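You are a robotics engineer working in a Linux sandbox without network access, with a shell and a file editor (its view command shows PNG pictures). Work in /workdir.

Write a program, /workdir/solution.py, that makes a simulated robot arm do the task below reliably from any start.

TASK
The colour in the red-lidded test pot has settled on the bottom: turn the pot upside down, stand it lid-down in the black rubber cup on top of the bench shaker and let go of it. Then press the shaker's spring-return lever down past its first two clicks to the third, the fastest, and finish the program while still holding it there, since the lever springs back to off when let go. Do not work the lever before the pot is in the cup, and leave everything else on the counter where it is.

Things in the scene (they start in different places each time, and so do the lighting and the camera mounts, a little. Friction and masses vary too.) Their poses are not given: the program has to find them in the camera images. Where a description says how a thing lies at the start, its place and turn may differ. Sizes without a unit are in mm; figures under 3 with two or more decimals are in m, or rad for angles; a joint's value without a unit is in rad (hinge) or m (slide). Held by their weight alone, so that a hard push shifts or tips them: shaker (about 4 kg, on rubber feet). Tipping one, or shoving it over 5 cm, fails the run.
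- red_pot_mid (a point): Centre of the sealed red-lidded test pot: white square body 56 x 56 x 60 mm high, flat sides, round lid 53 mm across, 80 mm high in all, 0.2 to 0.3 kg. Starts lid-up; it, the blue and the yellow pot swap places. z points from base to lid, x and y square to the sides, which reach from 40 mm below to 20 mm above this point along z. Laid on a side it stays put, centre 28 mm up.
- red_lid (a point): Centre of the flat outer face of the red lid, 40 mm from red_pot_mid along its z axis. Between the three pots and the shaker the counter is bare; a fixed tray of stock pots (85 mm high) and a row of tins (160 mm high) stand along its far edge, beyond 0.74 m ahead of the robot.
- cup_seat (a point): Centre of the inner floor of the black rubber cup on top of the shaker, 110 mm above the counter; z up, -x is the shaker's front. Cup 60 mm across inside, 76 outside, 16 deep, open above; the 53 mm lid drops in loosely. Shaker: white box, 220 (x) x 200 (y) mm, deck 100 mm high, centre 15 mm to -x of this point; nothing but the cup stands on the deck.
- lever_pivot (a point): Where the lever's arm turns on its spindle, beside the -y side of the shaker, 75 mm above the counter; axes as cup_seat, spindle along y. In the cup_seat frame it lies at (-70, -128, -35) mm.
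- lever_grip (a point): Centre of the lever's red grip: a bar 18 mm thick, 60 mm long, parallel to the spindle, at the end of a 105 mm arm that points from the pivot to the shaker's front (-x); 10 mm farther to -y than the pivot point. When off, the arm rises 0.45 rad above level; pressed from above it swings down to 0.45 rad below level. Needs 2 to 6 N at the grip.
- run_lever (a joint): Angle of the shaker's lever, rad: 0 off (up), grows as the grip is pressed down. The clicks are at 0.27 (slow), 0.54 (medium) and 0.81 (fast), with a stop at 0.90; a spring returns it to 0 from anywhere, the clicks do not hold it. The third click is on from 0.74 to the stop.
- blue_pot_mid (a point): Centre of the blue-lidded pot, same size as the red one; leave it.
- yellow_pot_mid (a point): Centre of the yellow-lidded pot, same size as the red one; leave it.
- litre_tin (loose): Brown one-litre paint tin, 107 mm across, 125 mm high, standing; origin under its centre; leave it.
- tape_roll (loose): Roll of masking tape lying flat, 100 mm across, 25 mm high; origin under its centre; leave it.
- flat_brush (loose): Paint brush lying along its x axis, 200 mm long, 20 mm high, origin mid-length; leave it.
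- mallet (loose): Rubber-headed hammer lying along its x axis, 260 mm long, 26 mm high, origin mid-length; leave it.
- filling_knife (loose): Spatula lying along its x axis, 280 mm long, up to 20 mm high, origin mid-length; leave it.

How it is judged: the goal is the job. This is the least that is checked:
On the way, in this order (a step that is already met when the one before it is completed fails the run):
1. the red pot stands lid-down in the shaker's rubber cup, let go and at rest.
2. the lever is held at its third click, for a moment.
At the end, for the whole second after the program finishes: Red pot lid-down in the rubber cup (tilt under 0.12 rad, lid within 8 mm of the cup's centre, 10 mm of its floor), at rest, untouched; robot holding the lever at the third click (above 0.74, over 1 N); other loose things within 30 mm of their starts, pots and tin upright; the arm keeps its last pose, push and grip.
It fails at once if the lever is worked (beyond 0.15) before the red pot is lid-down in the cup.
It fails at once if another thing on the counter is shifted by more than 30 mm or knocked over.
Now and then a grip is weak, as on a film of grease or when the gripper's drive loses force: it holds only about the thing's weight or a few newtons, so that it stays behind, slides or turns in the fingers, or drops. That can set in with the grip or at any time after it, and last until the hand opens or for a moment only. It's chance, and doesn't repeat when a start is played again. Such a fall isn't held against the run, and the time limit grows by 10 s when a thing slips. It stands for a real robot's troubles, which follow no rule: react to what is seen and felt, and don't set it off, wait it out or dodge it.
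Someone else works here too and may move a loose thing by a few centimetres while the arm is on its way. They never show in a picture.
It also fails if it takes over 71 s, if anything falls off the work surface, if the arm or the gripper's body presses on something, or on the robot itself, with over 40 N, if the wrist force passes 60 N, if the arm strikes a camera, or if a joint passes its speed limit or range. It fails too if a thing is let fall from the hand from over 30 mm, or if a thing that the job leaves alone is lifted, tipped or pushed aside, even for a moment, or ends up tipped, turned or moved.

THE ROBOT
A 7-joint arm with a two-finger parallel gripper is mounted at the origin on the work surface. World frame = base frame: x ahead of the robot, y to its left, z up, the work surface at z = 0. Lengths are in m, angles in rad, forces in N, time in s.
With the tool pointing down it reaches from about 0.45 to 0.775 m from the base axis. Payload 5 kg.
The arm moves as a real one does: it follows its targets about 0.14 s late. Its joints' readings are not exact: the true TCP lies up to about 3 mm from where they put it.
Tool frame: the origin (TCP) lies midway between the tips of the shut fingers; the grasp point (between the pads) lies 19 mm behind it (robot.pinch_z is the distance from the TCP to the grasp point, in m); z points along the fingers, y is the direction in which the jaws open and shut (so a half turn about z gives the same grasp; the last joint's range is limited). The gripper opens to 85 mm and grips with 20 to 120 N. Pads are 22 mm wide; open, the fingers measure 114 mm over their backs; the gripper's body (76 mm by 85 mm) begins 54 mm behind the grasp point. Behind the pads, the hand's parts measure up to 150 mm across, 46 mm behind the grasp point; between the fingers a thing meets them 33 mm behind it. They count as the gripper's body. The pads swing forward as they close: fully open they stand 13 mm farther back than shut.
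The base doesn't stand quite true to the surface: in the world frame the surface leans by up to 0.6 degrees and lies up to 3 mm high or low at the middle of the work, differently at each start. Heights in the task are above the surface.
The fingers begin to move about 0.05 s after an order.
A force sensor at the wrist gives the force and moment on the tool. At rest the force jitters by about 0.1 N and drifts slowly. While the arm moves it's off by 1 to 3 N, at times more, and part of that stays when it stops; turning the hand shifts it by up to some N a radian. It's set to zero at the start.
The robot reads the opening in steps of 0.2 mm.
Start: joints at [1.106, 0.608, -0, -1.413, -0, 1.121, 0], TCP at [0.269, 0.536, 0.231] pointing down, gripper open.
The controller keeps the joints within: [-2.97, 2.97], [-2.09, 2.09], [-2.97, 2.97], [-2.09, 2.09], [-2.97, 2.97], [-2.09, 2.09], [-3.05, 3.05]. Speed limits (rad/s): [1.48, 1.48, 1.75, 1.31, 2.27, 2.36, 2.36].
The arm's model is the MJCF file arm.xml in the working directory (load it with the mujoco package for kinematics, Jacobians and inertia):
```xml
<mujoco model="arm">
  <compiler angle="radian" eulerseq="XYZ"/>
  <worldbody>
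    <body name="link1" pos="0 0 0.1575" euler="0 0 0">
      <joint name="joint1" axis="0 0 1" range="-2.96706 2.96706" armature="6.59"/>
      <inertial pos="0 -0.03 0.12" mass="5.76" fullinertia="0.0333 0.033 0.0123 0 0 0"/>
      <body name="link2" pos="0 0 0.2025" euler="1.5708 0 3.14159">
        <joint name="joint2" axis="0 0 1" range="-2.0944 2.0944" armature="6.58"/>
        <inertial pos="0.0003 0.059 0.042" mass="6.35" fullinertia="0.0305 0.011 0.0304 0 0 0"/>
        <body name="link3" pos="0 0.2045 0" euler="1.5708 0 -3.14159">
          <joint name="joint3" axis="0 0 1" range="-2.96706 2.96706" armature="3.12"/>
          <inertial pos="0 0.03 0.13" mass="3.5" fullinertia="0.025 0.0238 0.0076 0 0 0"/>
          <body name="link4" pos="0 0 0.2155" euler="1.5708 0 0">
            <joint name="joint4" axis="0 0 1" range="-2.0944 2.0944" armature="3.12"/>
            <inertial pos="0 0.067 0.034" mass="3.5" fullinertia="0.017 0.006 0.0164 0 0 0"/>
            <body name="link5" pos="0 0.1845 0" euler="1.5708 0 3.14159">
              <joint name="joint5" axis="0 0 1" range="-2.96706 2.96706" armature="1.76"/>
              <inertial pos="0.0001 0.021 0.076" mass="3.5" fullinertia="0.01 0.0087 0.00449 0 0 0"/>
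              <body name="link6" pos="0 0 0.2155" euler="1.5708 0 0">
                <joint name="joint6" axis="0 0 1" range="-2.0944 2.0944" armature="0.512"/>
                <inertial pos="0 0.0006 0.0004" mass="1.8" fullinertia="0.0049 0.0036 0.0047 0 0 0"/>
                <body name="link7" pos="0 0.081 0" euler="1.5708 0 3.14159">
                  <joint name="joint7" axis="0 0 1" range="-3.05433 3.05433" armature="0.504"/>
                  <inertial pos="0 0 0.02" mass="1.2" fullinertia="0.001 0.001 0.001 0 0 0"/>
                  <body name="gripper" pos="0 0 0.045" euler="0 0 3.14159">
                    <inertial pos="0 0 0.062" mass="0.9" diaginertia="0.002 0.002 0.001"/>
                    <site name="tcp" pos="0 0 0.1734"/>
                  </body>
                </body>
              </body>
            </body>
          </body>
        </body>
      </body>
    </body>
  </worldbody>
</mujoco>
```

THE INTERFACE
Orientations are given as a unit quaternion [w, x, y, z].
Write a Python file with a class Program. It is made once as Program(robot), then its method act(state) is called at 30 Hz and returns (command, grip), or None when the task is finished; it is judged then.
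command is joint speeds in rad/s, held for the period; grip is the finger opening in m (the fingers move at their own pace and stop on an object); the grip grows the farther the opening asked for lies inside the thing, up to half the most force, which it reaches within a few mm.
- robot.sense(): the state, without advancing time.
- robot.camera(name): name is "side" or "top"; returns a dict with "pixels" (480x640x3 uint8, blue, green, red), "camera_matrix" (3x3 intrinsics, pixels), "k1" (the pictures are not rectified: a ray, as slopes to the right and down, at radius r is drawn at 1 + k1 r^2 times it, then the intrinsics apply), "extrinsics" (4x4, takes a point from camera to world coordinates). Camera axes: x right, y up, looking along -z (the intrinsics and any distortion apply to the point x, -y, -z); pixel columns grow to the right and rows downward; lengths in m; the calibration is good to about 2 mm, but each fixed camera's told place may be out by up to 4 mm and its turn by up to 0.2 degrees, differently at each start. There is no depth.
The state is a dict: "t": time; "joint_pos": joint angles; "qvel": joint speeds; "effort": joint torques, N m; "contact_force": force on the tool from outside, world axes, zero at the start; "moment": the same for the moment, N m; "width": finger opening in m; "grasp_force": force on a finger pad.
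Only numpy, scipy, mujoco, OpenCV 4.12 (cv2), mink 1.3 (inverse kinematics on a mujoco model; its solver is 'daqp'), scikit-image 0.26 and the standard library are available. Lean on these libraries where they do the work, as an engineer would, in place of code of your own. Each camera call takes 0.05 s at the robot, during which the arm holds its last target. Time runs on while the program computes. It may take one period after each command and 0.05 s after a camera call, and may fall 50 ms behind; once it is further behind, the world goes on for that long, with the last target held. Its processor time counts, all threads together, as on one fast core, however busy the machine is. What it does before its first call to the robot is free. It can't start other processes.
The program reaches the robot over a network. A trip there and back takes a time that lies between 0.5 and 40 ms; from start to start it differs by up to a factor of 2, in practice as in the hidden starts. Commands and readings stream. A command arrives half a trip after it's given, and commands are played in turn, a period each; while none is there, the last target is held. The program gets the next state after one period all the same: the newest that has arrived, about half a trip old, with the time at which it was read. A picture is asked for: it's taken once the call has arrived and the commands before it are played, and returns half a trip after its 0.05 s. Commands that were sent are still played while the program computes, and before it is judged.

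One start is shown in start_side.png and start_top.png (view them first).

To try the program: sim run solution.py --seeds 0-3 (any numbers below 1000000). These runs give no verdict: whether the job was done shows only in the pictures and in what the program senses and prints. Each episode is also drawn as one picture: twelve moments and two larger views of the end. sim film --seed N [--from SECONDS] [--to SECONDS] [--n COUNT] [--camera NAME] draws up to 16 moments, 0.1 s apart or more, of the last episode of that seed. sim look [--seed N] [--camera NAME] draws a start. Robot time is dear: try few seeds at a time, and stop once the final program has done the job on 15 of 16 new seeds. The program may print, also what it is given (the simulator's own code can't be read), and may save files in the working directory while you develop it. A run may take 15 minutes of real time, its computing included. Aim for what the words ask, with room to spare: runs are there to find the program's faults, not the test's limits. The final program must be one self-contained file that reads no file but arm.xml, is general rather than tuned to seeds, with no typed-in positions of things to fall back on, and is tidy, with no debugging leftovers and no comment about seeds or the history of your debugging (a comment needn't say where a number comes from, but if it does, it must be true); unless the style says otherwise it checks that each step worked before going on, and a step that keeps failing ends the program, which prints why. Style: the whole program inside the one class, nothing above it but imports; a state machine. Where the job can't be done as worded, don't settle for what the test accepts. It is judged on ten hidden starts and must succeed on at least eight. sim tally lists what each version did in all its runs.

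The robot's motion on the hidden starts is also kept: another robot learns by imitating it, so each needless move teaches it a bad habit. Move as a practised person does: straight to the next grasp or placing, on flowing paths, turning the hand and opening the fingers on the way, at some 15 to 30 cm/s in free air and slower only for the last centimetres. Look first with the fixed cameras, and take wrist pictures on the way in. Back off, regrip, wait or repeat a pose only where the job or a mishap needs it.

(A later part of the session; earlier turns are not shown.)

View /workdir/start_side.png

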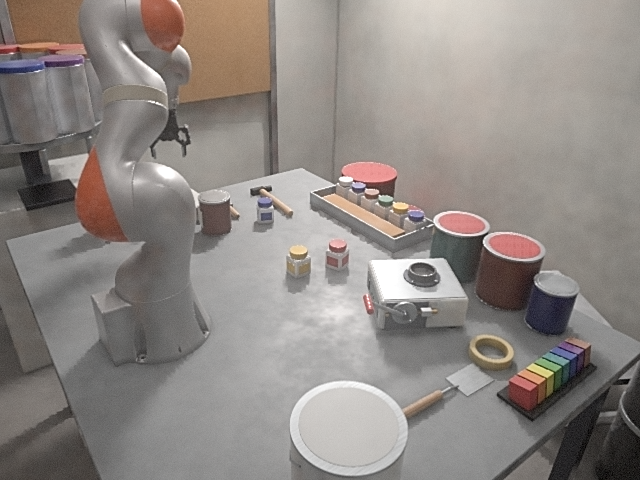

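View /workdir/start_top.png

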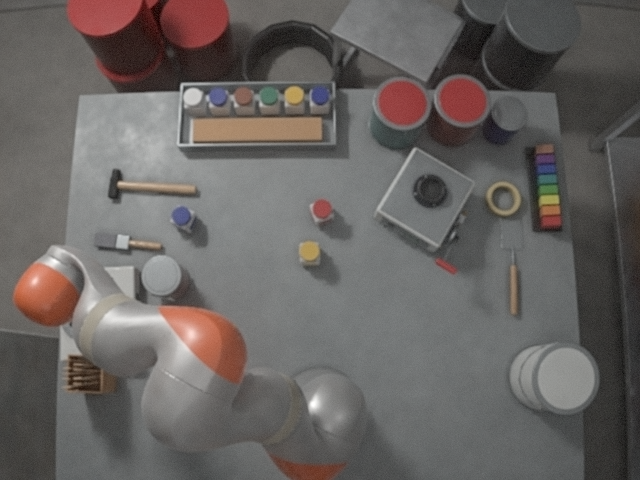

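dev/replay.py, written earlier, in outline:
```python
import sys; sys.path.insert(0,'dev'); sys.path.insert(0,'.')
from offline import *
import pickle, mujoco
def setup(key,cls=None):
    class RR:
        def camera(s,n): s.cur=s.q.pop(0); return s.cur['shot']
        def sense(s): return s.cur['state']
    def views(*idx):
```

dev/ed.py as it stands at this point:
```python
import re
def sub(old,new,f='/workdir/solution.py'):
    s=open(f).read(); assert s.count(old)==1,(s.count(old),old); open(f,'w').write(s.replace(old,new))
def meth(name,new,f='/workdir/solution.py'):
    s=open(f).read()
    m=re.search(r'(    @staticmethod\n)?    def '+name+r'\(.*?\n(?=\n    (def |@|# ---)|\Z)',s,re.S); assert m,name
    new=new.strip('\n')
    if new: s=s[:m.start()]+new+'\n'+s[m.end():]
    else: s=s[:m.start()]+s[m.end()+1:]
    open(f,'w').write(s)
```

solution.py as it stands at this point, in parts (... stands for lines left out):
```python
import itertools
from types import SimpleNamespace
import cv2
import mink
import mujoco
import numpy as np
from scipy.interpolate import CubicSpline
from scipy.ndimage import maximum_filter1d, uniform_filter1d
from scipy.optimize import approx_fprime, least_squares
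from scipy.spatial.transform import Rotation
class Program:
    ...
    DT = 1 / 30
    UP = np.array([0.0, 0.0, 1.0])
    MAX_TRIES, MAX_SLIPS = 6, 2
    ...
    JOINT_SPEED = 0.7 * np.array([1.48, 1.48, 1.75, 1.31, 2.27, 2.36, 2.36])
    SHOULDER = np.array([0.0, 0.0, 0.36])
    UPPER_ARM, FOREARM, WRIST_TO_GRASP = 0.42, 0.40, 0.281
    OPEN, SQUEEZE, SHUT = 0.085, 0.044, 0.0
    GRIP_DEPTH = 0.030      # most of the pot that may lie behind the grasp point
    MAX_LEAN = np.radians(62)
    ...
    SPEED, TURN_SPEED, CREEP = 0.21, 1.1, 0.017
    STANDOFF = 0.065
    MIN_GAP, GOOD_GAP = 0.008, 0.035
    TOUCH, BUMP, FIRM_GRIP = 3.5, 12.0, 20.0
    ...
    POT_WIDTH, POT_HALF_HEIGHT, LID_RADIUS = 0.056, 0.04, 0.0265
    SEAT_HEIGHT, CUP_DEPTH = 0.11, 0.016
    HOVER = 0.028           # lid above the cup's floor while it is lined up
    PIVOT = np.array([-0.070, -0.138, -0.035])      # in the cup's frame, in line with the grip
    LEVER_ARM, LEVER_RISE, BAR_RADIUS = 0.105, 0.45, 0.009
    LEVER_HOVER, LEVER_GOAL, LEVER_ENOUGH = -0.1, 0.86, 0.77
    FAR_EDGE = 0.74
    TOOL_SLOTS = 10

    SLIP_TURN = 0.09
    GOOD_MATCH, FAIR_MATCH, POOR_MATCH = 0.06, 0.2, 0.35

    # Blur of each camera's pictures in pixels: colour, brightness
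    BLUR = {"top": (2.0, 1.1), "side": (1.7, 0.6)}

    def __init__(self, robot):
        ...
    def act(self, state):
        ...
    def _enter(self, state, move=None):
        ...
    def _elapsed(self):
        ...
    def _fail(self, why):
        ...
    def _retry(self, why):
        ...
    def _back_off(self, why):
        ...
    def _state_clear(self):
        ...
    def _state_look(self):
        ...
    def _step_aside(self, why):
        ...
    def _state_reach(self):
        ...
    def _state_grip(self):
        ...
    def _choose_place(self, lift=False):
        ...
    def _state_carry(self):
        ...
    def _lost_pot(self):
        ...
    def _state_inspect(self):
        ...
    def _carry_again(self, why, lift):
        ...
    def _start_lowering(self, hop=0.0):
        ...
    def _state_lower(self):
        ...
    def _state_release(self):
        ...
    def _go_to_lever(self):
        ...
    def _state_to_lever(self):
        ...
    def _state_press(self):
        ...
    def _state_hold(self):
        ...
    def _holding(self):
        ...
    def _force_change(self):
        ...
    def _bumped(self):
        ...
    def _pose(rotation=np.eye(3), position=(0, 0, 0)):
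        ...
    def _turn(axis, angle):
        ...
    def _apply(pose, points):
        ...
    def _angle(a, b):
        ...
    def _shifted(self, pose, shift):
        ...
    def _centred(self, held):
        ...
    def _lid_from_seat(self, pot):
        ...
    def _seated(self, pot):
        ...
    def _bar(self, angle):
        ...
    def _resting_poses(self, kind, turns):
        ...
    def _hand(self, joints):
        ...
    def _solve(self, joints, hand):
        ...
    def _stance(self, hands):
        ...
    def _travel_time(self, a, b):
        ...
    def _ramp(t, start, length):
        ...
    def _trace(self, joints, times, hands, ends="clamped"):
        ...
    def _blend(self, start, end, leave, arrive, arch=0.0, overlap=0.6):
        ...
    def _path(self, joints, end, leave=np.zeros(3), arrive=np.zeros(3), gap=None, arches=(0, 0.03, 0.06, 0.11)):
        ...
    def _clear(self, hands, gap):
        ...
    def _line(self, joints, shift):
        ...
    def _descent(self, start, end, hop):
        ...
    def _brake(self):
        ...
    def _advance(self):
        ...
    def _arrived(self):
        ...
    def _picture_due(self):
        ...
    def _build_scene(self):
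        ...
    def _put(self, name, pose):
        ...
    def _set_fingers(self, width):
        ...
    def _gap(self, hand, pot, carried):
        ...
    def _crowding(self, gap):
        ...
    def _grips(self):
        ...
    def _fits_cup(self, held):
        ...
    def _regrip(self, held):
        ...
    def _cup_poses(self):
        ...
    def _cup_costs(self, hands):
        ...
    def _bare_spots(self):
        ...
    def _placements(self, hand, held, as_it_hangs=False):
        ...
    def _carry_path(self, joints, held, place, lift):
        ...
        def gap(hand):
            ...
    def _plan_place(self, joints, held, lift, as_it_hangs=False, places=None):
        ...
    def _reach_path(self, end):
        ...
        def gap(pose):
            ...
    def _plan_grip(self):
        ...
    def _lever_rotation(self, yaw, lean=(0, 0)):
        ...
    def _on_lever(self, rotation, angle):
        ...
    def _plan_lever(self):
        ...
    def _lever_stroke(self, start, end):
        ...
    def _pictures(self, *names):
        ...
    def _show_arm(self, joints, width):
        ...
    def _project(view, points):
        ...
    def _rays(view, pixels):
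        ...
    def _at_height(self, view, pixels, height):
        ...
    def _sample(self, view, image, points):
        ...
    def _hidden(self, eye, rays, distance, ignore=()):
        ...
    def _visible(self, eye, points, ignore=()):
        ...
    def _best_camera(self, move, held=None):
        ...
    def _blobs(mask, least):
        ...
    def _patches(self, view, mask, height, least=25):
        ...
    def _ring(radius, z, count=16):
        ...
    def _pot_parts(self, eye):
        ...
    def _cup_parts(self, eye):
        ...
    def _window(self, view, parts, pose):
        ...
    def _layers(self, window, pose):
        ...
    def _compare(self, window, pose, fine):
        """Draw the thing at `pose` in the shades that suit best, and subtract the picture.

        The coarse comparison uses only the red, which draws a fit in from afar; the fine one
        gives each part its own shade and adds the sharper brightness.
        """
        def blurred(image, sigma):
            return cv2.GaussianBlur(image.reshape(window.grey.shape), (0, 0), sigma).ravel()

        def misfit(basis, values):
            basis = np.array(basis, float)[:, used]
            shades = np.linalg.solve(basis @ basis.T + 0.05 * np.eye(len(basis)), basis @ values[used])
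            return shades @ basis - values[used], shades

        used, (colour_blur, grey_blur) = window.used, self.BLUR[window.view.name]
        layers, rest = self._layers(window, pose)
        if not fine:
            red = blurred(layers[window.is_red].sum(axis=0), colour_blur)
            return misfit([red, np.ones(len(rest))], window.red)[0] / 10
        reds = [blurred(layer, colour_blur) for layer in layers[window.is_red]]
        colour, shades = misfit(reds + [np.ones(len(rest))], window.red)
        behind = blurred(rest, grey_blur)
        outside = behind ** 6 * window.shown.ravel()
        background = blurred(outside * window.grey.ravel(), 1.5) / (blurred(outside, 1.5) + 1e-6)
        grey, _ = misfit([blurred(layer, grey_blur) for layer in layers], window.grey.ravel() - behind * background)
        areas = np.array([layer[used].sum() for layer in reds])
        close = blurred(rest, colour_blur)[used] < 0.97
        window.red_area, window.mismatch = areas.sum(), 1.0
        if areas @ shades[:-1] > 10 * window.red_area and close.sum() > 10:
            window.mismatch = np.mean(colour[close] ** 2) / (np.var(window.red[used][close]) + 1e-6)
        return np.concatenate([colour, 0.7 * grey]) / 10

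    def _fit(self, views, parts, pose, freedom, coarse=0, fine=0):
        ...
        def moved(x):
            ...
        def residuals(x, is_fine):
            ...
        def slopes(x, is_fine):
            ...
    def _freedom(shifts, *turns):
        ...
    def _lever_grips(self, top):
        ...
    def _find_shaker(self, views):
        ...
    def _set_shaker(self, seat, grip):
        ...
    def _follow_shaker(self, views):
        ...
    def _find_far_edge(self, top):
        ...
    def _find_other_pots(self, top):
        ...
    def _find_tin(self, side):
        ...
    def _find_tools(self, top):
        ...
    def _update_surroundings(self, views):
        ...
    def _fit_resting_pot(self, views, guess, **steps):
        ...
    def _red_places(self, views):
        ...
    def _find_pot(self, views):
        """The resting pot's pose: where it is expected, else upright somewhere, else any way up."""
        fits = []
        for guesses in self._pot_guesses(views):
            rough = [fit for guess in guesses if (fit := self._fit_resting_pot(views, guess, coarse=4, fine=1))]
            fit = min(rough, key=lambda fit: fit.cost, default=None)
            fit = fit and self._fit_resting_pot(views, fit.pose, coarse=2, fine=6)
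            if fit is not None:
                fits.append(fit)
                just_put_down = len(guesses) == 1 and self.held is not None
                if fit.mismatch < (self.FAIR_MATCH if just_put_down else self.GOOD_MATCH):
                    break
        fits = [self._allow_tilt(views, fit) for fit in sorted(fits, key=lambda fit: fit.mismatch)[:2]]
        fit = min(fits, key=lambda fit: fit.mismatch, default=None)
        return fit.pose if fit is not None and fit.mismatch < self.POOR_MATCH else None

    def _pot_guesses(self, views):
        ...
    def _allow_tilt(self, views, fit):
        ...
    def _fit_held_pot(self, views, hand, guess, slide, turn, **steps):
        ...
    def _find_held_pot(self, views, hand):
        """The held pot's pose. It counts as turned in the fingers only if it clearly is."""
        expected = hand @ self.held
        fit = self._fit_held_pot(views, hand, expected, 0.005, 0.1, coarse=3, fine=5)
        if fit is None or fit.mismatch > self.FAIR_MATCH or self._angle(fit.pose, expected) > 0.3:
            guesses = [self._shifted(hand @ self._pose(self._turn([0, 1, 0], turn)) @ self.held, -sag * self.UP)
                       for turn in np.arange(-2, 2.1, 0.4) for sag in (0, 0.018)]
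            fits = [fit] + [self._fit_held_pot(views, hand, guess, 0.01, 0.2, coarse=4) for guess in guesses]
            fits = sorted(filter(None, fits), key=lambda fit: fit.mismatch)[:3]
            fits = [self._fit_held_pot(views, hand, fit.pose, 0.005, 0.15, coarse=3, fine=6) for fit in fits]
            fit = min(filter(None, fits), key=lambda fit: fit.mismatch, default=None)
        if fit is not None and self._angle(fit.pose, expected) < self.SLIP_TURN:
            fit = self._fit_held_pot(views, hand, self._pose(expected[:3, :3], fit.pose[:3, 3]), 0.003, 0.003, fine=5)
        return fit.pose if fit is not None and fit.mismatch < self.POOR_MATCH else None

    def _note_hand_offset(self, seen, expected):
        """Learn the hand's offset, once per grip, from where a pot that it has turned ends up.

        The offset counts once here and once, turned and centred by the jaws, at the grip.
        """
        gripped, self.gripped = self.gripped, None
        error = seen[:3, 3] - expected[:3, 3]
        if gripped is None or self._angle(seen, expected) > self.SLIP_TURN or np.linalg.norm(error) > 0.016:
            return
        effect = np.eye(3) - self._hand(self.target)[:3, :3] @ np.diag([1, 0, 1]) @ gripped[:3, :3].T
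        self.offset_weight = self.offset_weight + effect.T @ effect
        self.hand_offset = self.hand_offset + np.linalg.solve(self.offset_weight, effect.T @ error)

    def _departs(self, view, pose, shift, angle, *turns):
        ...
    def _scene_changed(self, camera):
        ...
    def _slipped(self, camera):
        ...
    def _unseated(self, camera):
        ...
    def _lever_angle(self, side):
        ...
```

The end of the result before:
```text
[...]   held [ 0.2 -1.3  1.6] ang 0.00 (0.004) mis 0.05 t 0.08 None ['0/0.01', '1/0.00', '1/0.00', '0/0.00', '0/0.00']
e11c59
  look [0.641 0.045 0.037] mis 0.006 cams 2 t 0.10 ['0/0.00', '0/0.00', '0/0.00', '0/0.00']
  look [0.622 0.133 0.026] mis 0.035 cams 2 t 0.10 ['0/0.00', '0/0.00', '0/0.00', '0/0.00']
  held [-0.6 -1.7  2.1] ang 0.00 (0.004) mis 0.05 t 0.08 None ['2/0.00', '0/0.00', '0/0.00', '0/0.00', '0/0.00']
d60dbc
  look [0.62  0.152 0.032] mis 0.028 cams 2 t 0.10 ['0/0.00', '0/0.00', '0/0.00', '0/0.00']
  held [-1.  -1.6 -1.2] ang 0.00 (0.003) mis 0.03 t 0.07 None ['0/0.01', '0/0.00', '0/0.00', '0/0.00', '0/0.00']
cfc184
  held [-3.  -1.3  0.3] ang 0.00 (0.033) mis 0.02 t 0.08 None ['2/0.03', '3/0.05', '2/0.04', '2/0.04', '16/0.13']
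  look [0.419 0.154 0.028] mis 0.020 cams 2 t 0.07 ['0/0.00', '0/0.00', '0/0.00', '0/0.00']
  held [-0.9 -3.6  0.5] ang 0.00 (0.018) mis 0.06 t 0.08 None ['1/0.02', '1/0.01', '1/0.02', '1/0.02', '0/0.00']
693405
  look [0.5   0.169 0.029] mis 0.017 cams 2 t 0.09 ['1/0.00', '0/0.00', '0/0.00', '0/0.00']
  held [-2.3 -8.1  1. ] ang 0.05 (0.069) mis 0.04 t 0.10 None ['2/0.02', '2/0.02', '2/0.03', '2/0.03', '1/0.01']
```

```bash
cd /workdir; cat > dev/t.py <<'E'
import sys; sys.path.insert(0,'dev')
from replay import *
T=[]
L,p,views=setup('693405')
i=[i for i,x in enumerate(L['pics']) if x['phase']=='inspect'][0]; x=L['pics'][i]
V=views(i,i+1); p.held=x['held']; h=p._hand(p.now['joint_pos']); e=h@p.held
print(h[:3,2])
f=p._fit_held_pot(V,h,e,.005,.1,coarse=3,fine=8); g=p._fit_held_pot(V,h,e,.005,.0001,coarse=3,fine=8)
for q in(f,g):
    print(q.cost,q.mismatch,(q.pose[:3,3]+.04*q.pose[:3,2]-p.cup[:3,3])*1e3,p._angle(q.pose,e))
    T.append(np.hstack([crop(p,v,L['pics'][i+k],q.pose) for k,v in enumerate(V)]))
L,p,views=setup('5e2d3b')
i=[i for i,x in enumerate(L['pics']) if x['phase']=='look'][2]; x=L['pics'][i]; V=views(i,i+1)
p.pot=x['pot'];p.held=x['held'];p.goal=1;q=p._find_pot(V); p.held=None;p.pot=p._shifted(q,[0,.2,0]); r=p._find_pot(V)
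for s in(q,r):
    f=p._fit_resting_pot(V,s);print(f.cost,f.mismatch)
    T.append(np.hstack([crop(p,v,L['pics'][i+k],s) for k,v in enumerate(V)]))
print(p._red_places(V),q[:3,3])
cv2.imwrite('dev/m.png',np.vstack(T))
E
python dev/t.py
```

View /workdir/dev/m.png

```text
[-0.212 -0.791 -0.574]
0.17145243745582242 0.038500082491781135 [-1.682 -8.47  28.196] 0.06947488922589108
0.19595881424196393 0.0709018125677194 [-1.009 -5.17  29.07 ] 3.7353499011866802e-06
0.24478120942528 0.06187891065465494
0.19493824401570498 0.056622258835234966
[array([0.545, 0.266, 0.001]), array([0.525, 0.249, 0.001])] [0.537 0.273 0.031]
```

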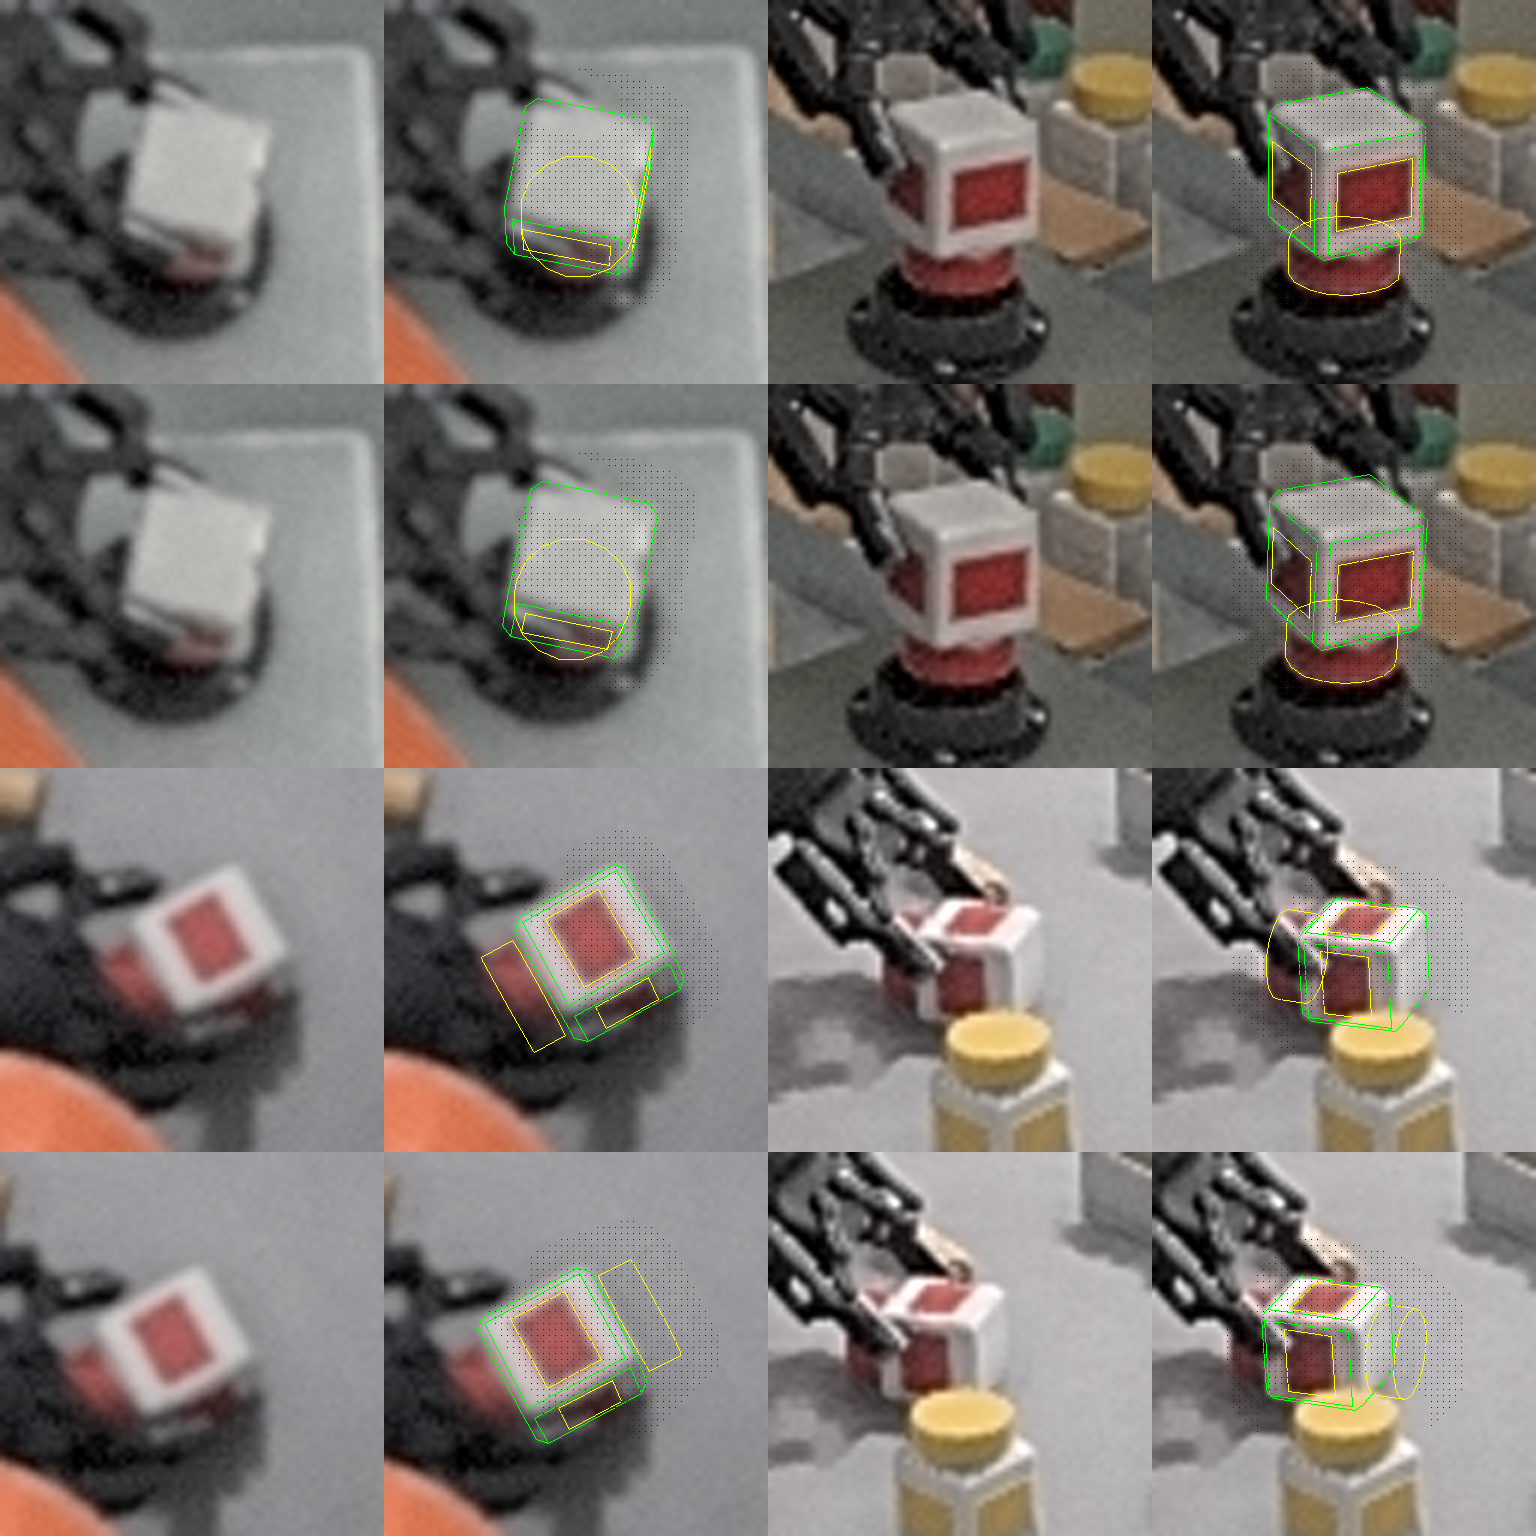

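```bash
cd /workdir; cat > dev/e8.py <<'E'
from ed import *
sub('''            basis = np.array(basis, float)[:, used]
            shades = np.linalg.solve(basis @ basis.T + 0.05 * np.eye(len(basis)), basis @ values[used])
            return shades @ basis - values[used], shades
''','''            basis = np.array(basis, float)[:, used]
            shades = np.linalg.solve(basis @ basis.T + 0.05 * np.eye(len(basis)), basis @ values[used])
            shades[:-1] = np.maximum(shades[:-1], least)
            return shades @ basis - values[used], shades
''')
sub('def misfit(basis, values):','def misfit(basis, values, least=-np.inf):')
sub('''        if not fine:
            red = blurred(layers[window.is_red].sum(axis=0), colour_blur)
            return misfit([red, np.ones(len(rest))], window.red)[0] / 10
        reds = [blurred(layer, colour_blur) for layer in layers[window.is_red]]
        colour, shades = misfit(reds + [np.ones(len(rest))], window.red)
''','''        red, plain = blurred(layers[window.is_red].sum(axis=0), colour_blur), np.ones(len(rest))
        colour, (redness, _) = misfit([red, plain], window.red, 0)
        if not fine:
            return colour / 10
        reds = [blurred(layer, colour_blur) for layer in layers[window.is_red]]
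        colour, _ = misfit(reds + [plain], window.red, 0.45 * redness)
''')
sub('''        areas = np.array([layer[used].sum() for layer in reds])
''','')
sub('areas.sum(), 1.0','red[used].sum(), 1.0')
sub('if areas @ shades[:-1] > 10 * window.red_area and','if redness > 10 and')
sub('''        if fit is not None and self._angle(fit.pose, expected) < self.SLIP_TURN:''','''        if fit is not None and self._angle(fit.pose, expected) < 0.04:''')
sub('SLIP_TURN = 0.09','SLIP_TURN = 0.15')
sub('self._angle(seen, expected) > self.SLIP_TURN or','self._angle(seen, expected) > 0.06 or')
sub('''            fit = min(rough, key=lambda fit: fit.cost, default=None)
            fit = fit and self._fit_resting_pot(views, fit.pose, coarse=2, fine=6)
''','''            best = sorted(rough, key=lambda fit: fit.cost + fit.mismatch)[:1 + len(guesses) // 8]
            refined = filter(None, (self._fit_resting_pot(views, fit.pose, coarse=2, fine=6) for fit in best))
            fit = min(refined, key=lambda fit: fit.cost + fit.mismatch, default=None)
''')
E
cd dev; python e8.py; cd ..
export OMP_NUM_THREADS=1; python dev/basin.py 5f8883 239697 922385 >dev/a.txt & python dev/basin.py 82d1d8 1c1250 d662c2 9e22cd >dev/b.txt & python dev/basin.py  e57ab2 5e2d3b e11c59 > dev/c.txt & python dev/basin.py d60dbc cfc184 693405 >dev/d.txt; wait; cat dev/[abcd].txt;  python dev/offline.py | grep -E "NO|cup" | cut -c1-150
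```

```text
5f8883
  look [0.464 0.032 0.038] mis 0.004 cams 2 t 0.09 ['0/0.00', '0/0.00', '0/0.00', '0/0.00']
  held [ -0.3 -14.4   6.2] ang 0.02 (0.039) mis 0.01 t 0.11 None ['1/0.04', '0/0.03', '0/0.03', '0/0.02', '0/0.00']
  held [ -6.4  15.8 -18.7] ang 0.00 (0.008) mis 0.05 t 0.08 None ['0/0.01', '0/0.00', '0/0.01', '0/0.00', '0/0.00']
  look [0.443 0.173 0.034] mis 0.160 cams 1 t 0.11 ['10/0.00', '10/0.00', '5/0.00', '0/0.00']
  look [0.451 0.186 0.026] mis 0.091 cams 1 t 0.53 ['2/0.00', '2/0.00', '2/0.00', '2/0.00']
  held [-3.4  4.7 -0.5] ang 0.00 (0.007) mis 0.04 t 0.08 None ['2/0.00', '1/0.01', '0/0.01', '0/0.01', '0/0.00']
239697
  look [0.488 0.386 0.036] mis 0.047 cams 2 t 0.10 ['1/0.00', '1/0.00', '1/0.00', '1/0.00']
  look [0.542 0.257 0.024] mis 0.084 cams 2 t 0.09 ['0/0.00', '0/0.00', '0/0.00', '0/0.00']
  held [-2.2 -1.7 -0.4] ang 0.00 (0.003) mis 0.06 t 0.08 None ['0/0.00', '0/0.00', '0/0.00', '1/0.00', '0/0.00']
922385
  look [0.496 0.218 0.029] mis 0.042 cams 2 t 0.08 ['0/0.00', '0/0.00', '0/0.00', '0/0.01']
  held [-0.6 -1.2 -5.1] ang 0.00 (0.008) mis 0.12 t 0.10 [ 0.3 -0.7] ['0/0.01', '1/0.01', '0/0.01', '1/0.01', '0/0.00']
82d1d8
  look [0.62  0.143 0.031] mis 0.046 cams 2 t 0.07 ['0/0.00', '0/0.00', '0/0.00', '0/0.00']
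  held [ 0.2  0.2 -1.8] ang 0.00 (0.015) mis 0.04 t 0.08 [ 0.7 -0.8] ['2/0.01', '1/0.02', '1/0.02', '1/0.01', '0/0.00']
1c1250
  look [0.625 0.293 0.029] mis 0.089 cams 2 t 0.07 ['0/0.00', '0/0.00', '0/0.00', '0/0.00']
  held [ 2.1 -1.7 -1.4] ang 0.00 (0.008) mis 0.07 t 0.09 [-0.6  0. ] ['1/0.01', '0/0.01', '0/0.00', '0/0.00', '21/0.00']
d662c2
  look [0.626 0.1   0.028] mis 0.017 cams 2 t 0.09 ['0/0.00', '0/0.00', '0/0.00', '0/0.00']
  held [-1.1 -0.5 -1.1] ang 0.00 (0.019) mis 0.06 t 0.09 None ['2/0.02', '1/0.02', '1/0.02', '1/0.01', '0/0.00']
  look [ 0.539 -0.226  0.15 ] mis 0.017 cams 2 t 0.17 ['22/0.00', '0/0.00', '1/0.00', '0/0.00']
9e22cd
  look [0.578 0.232 0.024] mis 0.118 cams 2 t 0.19 ['0/0.00', '0/0.00', '0/0.00', '0/0.00']
  held [ 0.1 -0.6 -0.5] ang 0.00 (0.009) mis 0.06 t 0.09 None ['1/0.01', '1/0.01', '0/0.01', '0/0.01', '0/0.00']
e57ab2
  look [0.675 0.024 0.042] mis 0.006 cams 2 t 0.09 ['0/0.00', '0/0.00', '0/0.00', '0/0.00']
  look [0.626 0.014 0.03 ] mis 0.030 cams 2 t 0.08 ['0/0.00', '0/0.00', '0/0.00', '0/0.00']
  held [0.  0.7 2.6] ang 0.00 (0.008) mis 0.03 t 0.07 None ['1/0.01', '0/0.01', '0/0.01', '0/0.01', '0/0.00']
5e2d3b
  look [0.537 0.273 0.031] mis 0.062 cams 2 t 0.07 ['0/0.00', '0/0.00', '0/0.00', '0/0.00']
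  held [ 0.2 -1.3  1.7] ang 0.00 (0.004) mis 0.05 t 0.07 None ['0/0.00', '1/0.00', '1/0.00', '0/0.01', '0/0.00']
e11c59
  look [0.641 0.045 0.037] mis 0.006 cams 2 t 0.12 ['0/0.00', '2/0.00', '0/0.00', '0/0.00']
  look [0.622 0.133 0.026] mis 0.037 cams 2 t 0.11 ['0/0.00', '0/0.01', '0/0.00', '0/0.00']
  held [-0.6 -1.8  2.1] ang 0.00 (0.004) mis 0.05 t 0.08 None ['1/0.00', '0/0.00', '0/0.00', '0/0.00', '0/0.00']
d60dbc
  look [0.62  0.152 0.032] mis 0.028 cams 2 t 0.10 ['0/0.00', '0/0.00', '0/0.00', '0/0.00']
  held [-1.  -1.6 -1.2] ang 0.00 (0.003) mis 0.03 t 0.08 None ['0/0.01', '0/0.00', '0/0.01', '0/0.00', '0/0.00']
cfc184
  held [-3.  -1.3  0.3] ang 0.00 (0.037) mis 0.02 t 0.09 None ['2/0.04', '3/0.05', '2/0.04', '2/0.04', '17/0.16']
  look [0.419 0.154 0.028] mis 0.021 cams 2 t 0.08 ['0/0.00', '0/0.00', '0/0.00', '0/0.00']
  held [-0.9 -3.6  0.6] ang 0.00 (0.017) mis 0.07 t 0.09 None ['1/0.02', '2/0.01', '1/0.02', '1/0.02', '0/0.00']
693405
  look [0.5   0.169 0.029] mis 0.018 cams 2 t 0.10 ['1/0.00', '0/0.00', '0/0.00', '0/0.00']
  held [-1.7 -8.5  0.2] ang 0.07 (0.069) mis 0.04 t 0.06 None ['2/0.00', '1/0.01', '2/0.00', '2/0.00', '2/0.00']
0 cup [ 0.541 -0.226  0.109] pot [0.594 0.147 0.041] mis 0.005 2 far 0.83 -0.13 t 0.07 0.19 0.17
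1 cup [ 0.538 -0.256  0.108] pot [ 0.511 -0.005  0.037] mis 0.015 2 far 0.74 -0.13 t 0.07 0.18 0.14
2 cup [ 0.58  -0.308  0.11 ] pot [0.658 0.033 0.042] mis 0.003 2 far 0.83 -0.13 t 0.05 0.19 0.10
3 cup [ 0.626 -0.266  0.11 ] pot [0.501 0.366 0.035] mis 0.010 2 far 0.83 -0.13 t 0.06 0.18 0.21
4 cup [ 0.605 -0.226  0.111] pot [0.562 0.154 0.04 ] mis 0.008 2 far 0.82 -0.13 t 0.06 0.20 0.17
5 cup [ 0.516 -0.255  0.11 ] pot [0.567 0.228 0.044] mis 0.013 2 far 0.83 -0.13 t 0.05 0.18 0.10
6 cup [ 0.541 -0.261  0.111] pot [0.625 0.29  0.04 ] mis 0.015 2 far 0.83 -0.13 t 0.07 0.17 0.12
7 cup [ 0.575 -0.251  0.111] pot [0.518 0.457 0.044] mis 0.005 2 far 0.83 -0.13 t 0.06 0.18 0.24
8 cup [ 0.554 -0.141  0.109] pot [0.632 0.032 0.037] mis 0.006 2 far 0.82 -0.13 t 0.06 0.17 0.10
9 cup [ 0.581 -0.169  0.11 ] pot [0.483 0.042 0.038] mis 0.005 2 far 0.83 -0.13 t 0.06 0.18 0.17
10 cup [ 0.548 -0.287  0.111] pot [0.669 0.087 0.042] mis 0.008 2 far 0.83 -0.13 t 0.06 0.19 0.13
11 cup [ 0.584 -0.085  0.11 ] pot [0.485 0.06  0.039] mis 0.009 2 far 0.82 -0.13 t 0.06 0.18 0.15
12 cup [ 0.584 -0.109  0.111] pot [0.494 0.068 0.037] mis 0.009 2 far 0.83 -0.13 t 0.07 0.20 0.17
13 cup [ 0.609 -0.232  0.109] pot [0.537 0.205 0.04 ] mis 0.006 2 far 0.83 -0.13 t 0.06 0.20 0.20
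14 cup [ 0.592 -0.107  0.11 ] pot [0.627 0.197 0.038] mis 0.006 2 far 0.83 -0.13 t 0.06 0.21 0.12
15 cup [ 0.55  -0.245  0.108] pot [0.632 0.233 0.042] mis 0.011 2 far 0.82 -0.13 t 0.07 0.18 0.10
16 cup [ 0.556 -0.059  0.111] pot [0.429 0.436 0.038] mis 0.008 2 far 0.83 -0.13 t 0.06 0.18 0.08
17 cup [ 0.538 -0.312  0.11 ] pot [0.431 0.355 0.042] mis 0.011 2 far 0.82 -0.13 t 0.06 0.18 0.11
18 cup [ 0.57  -0.234  0.111] pot [0.438 0.274 0.043] mis 0.013 2 far 0.83 -0.13 t 0.07 0.17 0.15
19 cup [ 0.508 -0.281  0.109] pot [0.444 0.089 0.042] mis 0.007 2 far 0.83 -0.13 t 0.07 0.20 0.15
20 cup [ 0.569 -0.203  0.111] pot [ 0.613 -0.026  0.038] mis 0.003 2 far 0.83 -0.13 t 0.06 0.18 0.15
21 cup [ 0.514 -0.14   0.109] pot [0.632 0.308 0.033] mis 0.006 2 far 0.83 -0.13 t 0.06 0.18 0.13
22 cup [ 0.569 -0.248  0.11 ] pot [ 0.522 -0.042  0.037] mis 0.005 2 far 0.83 -0.13 t 0.07 0.21 0.16
23 cup [ 0.543 -0.177  0.111] pot [0.58  0.34  0.035] mis 0.021 2 far 0.83 -0.13 t 0.07 0.21 0.11
```

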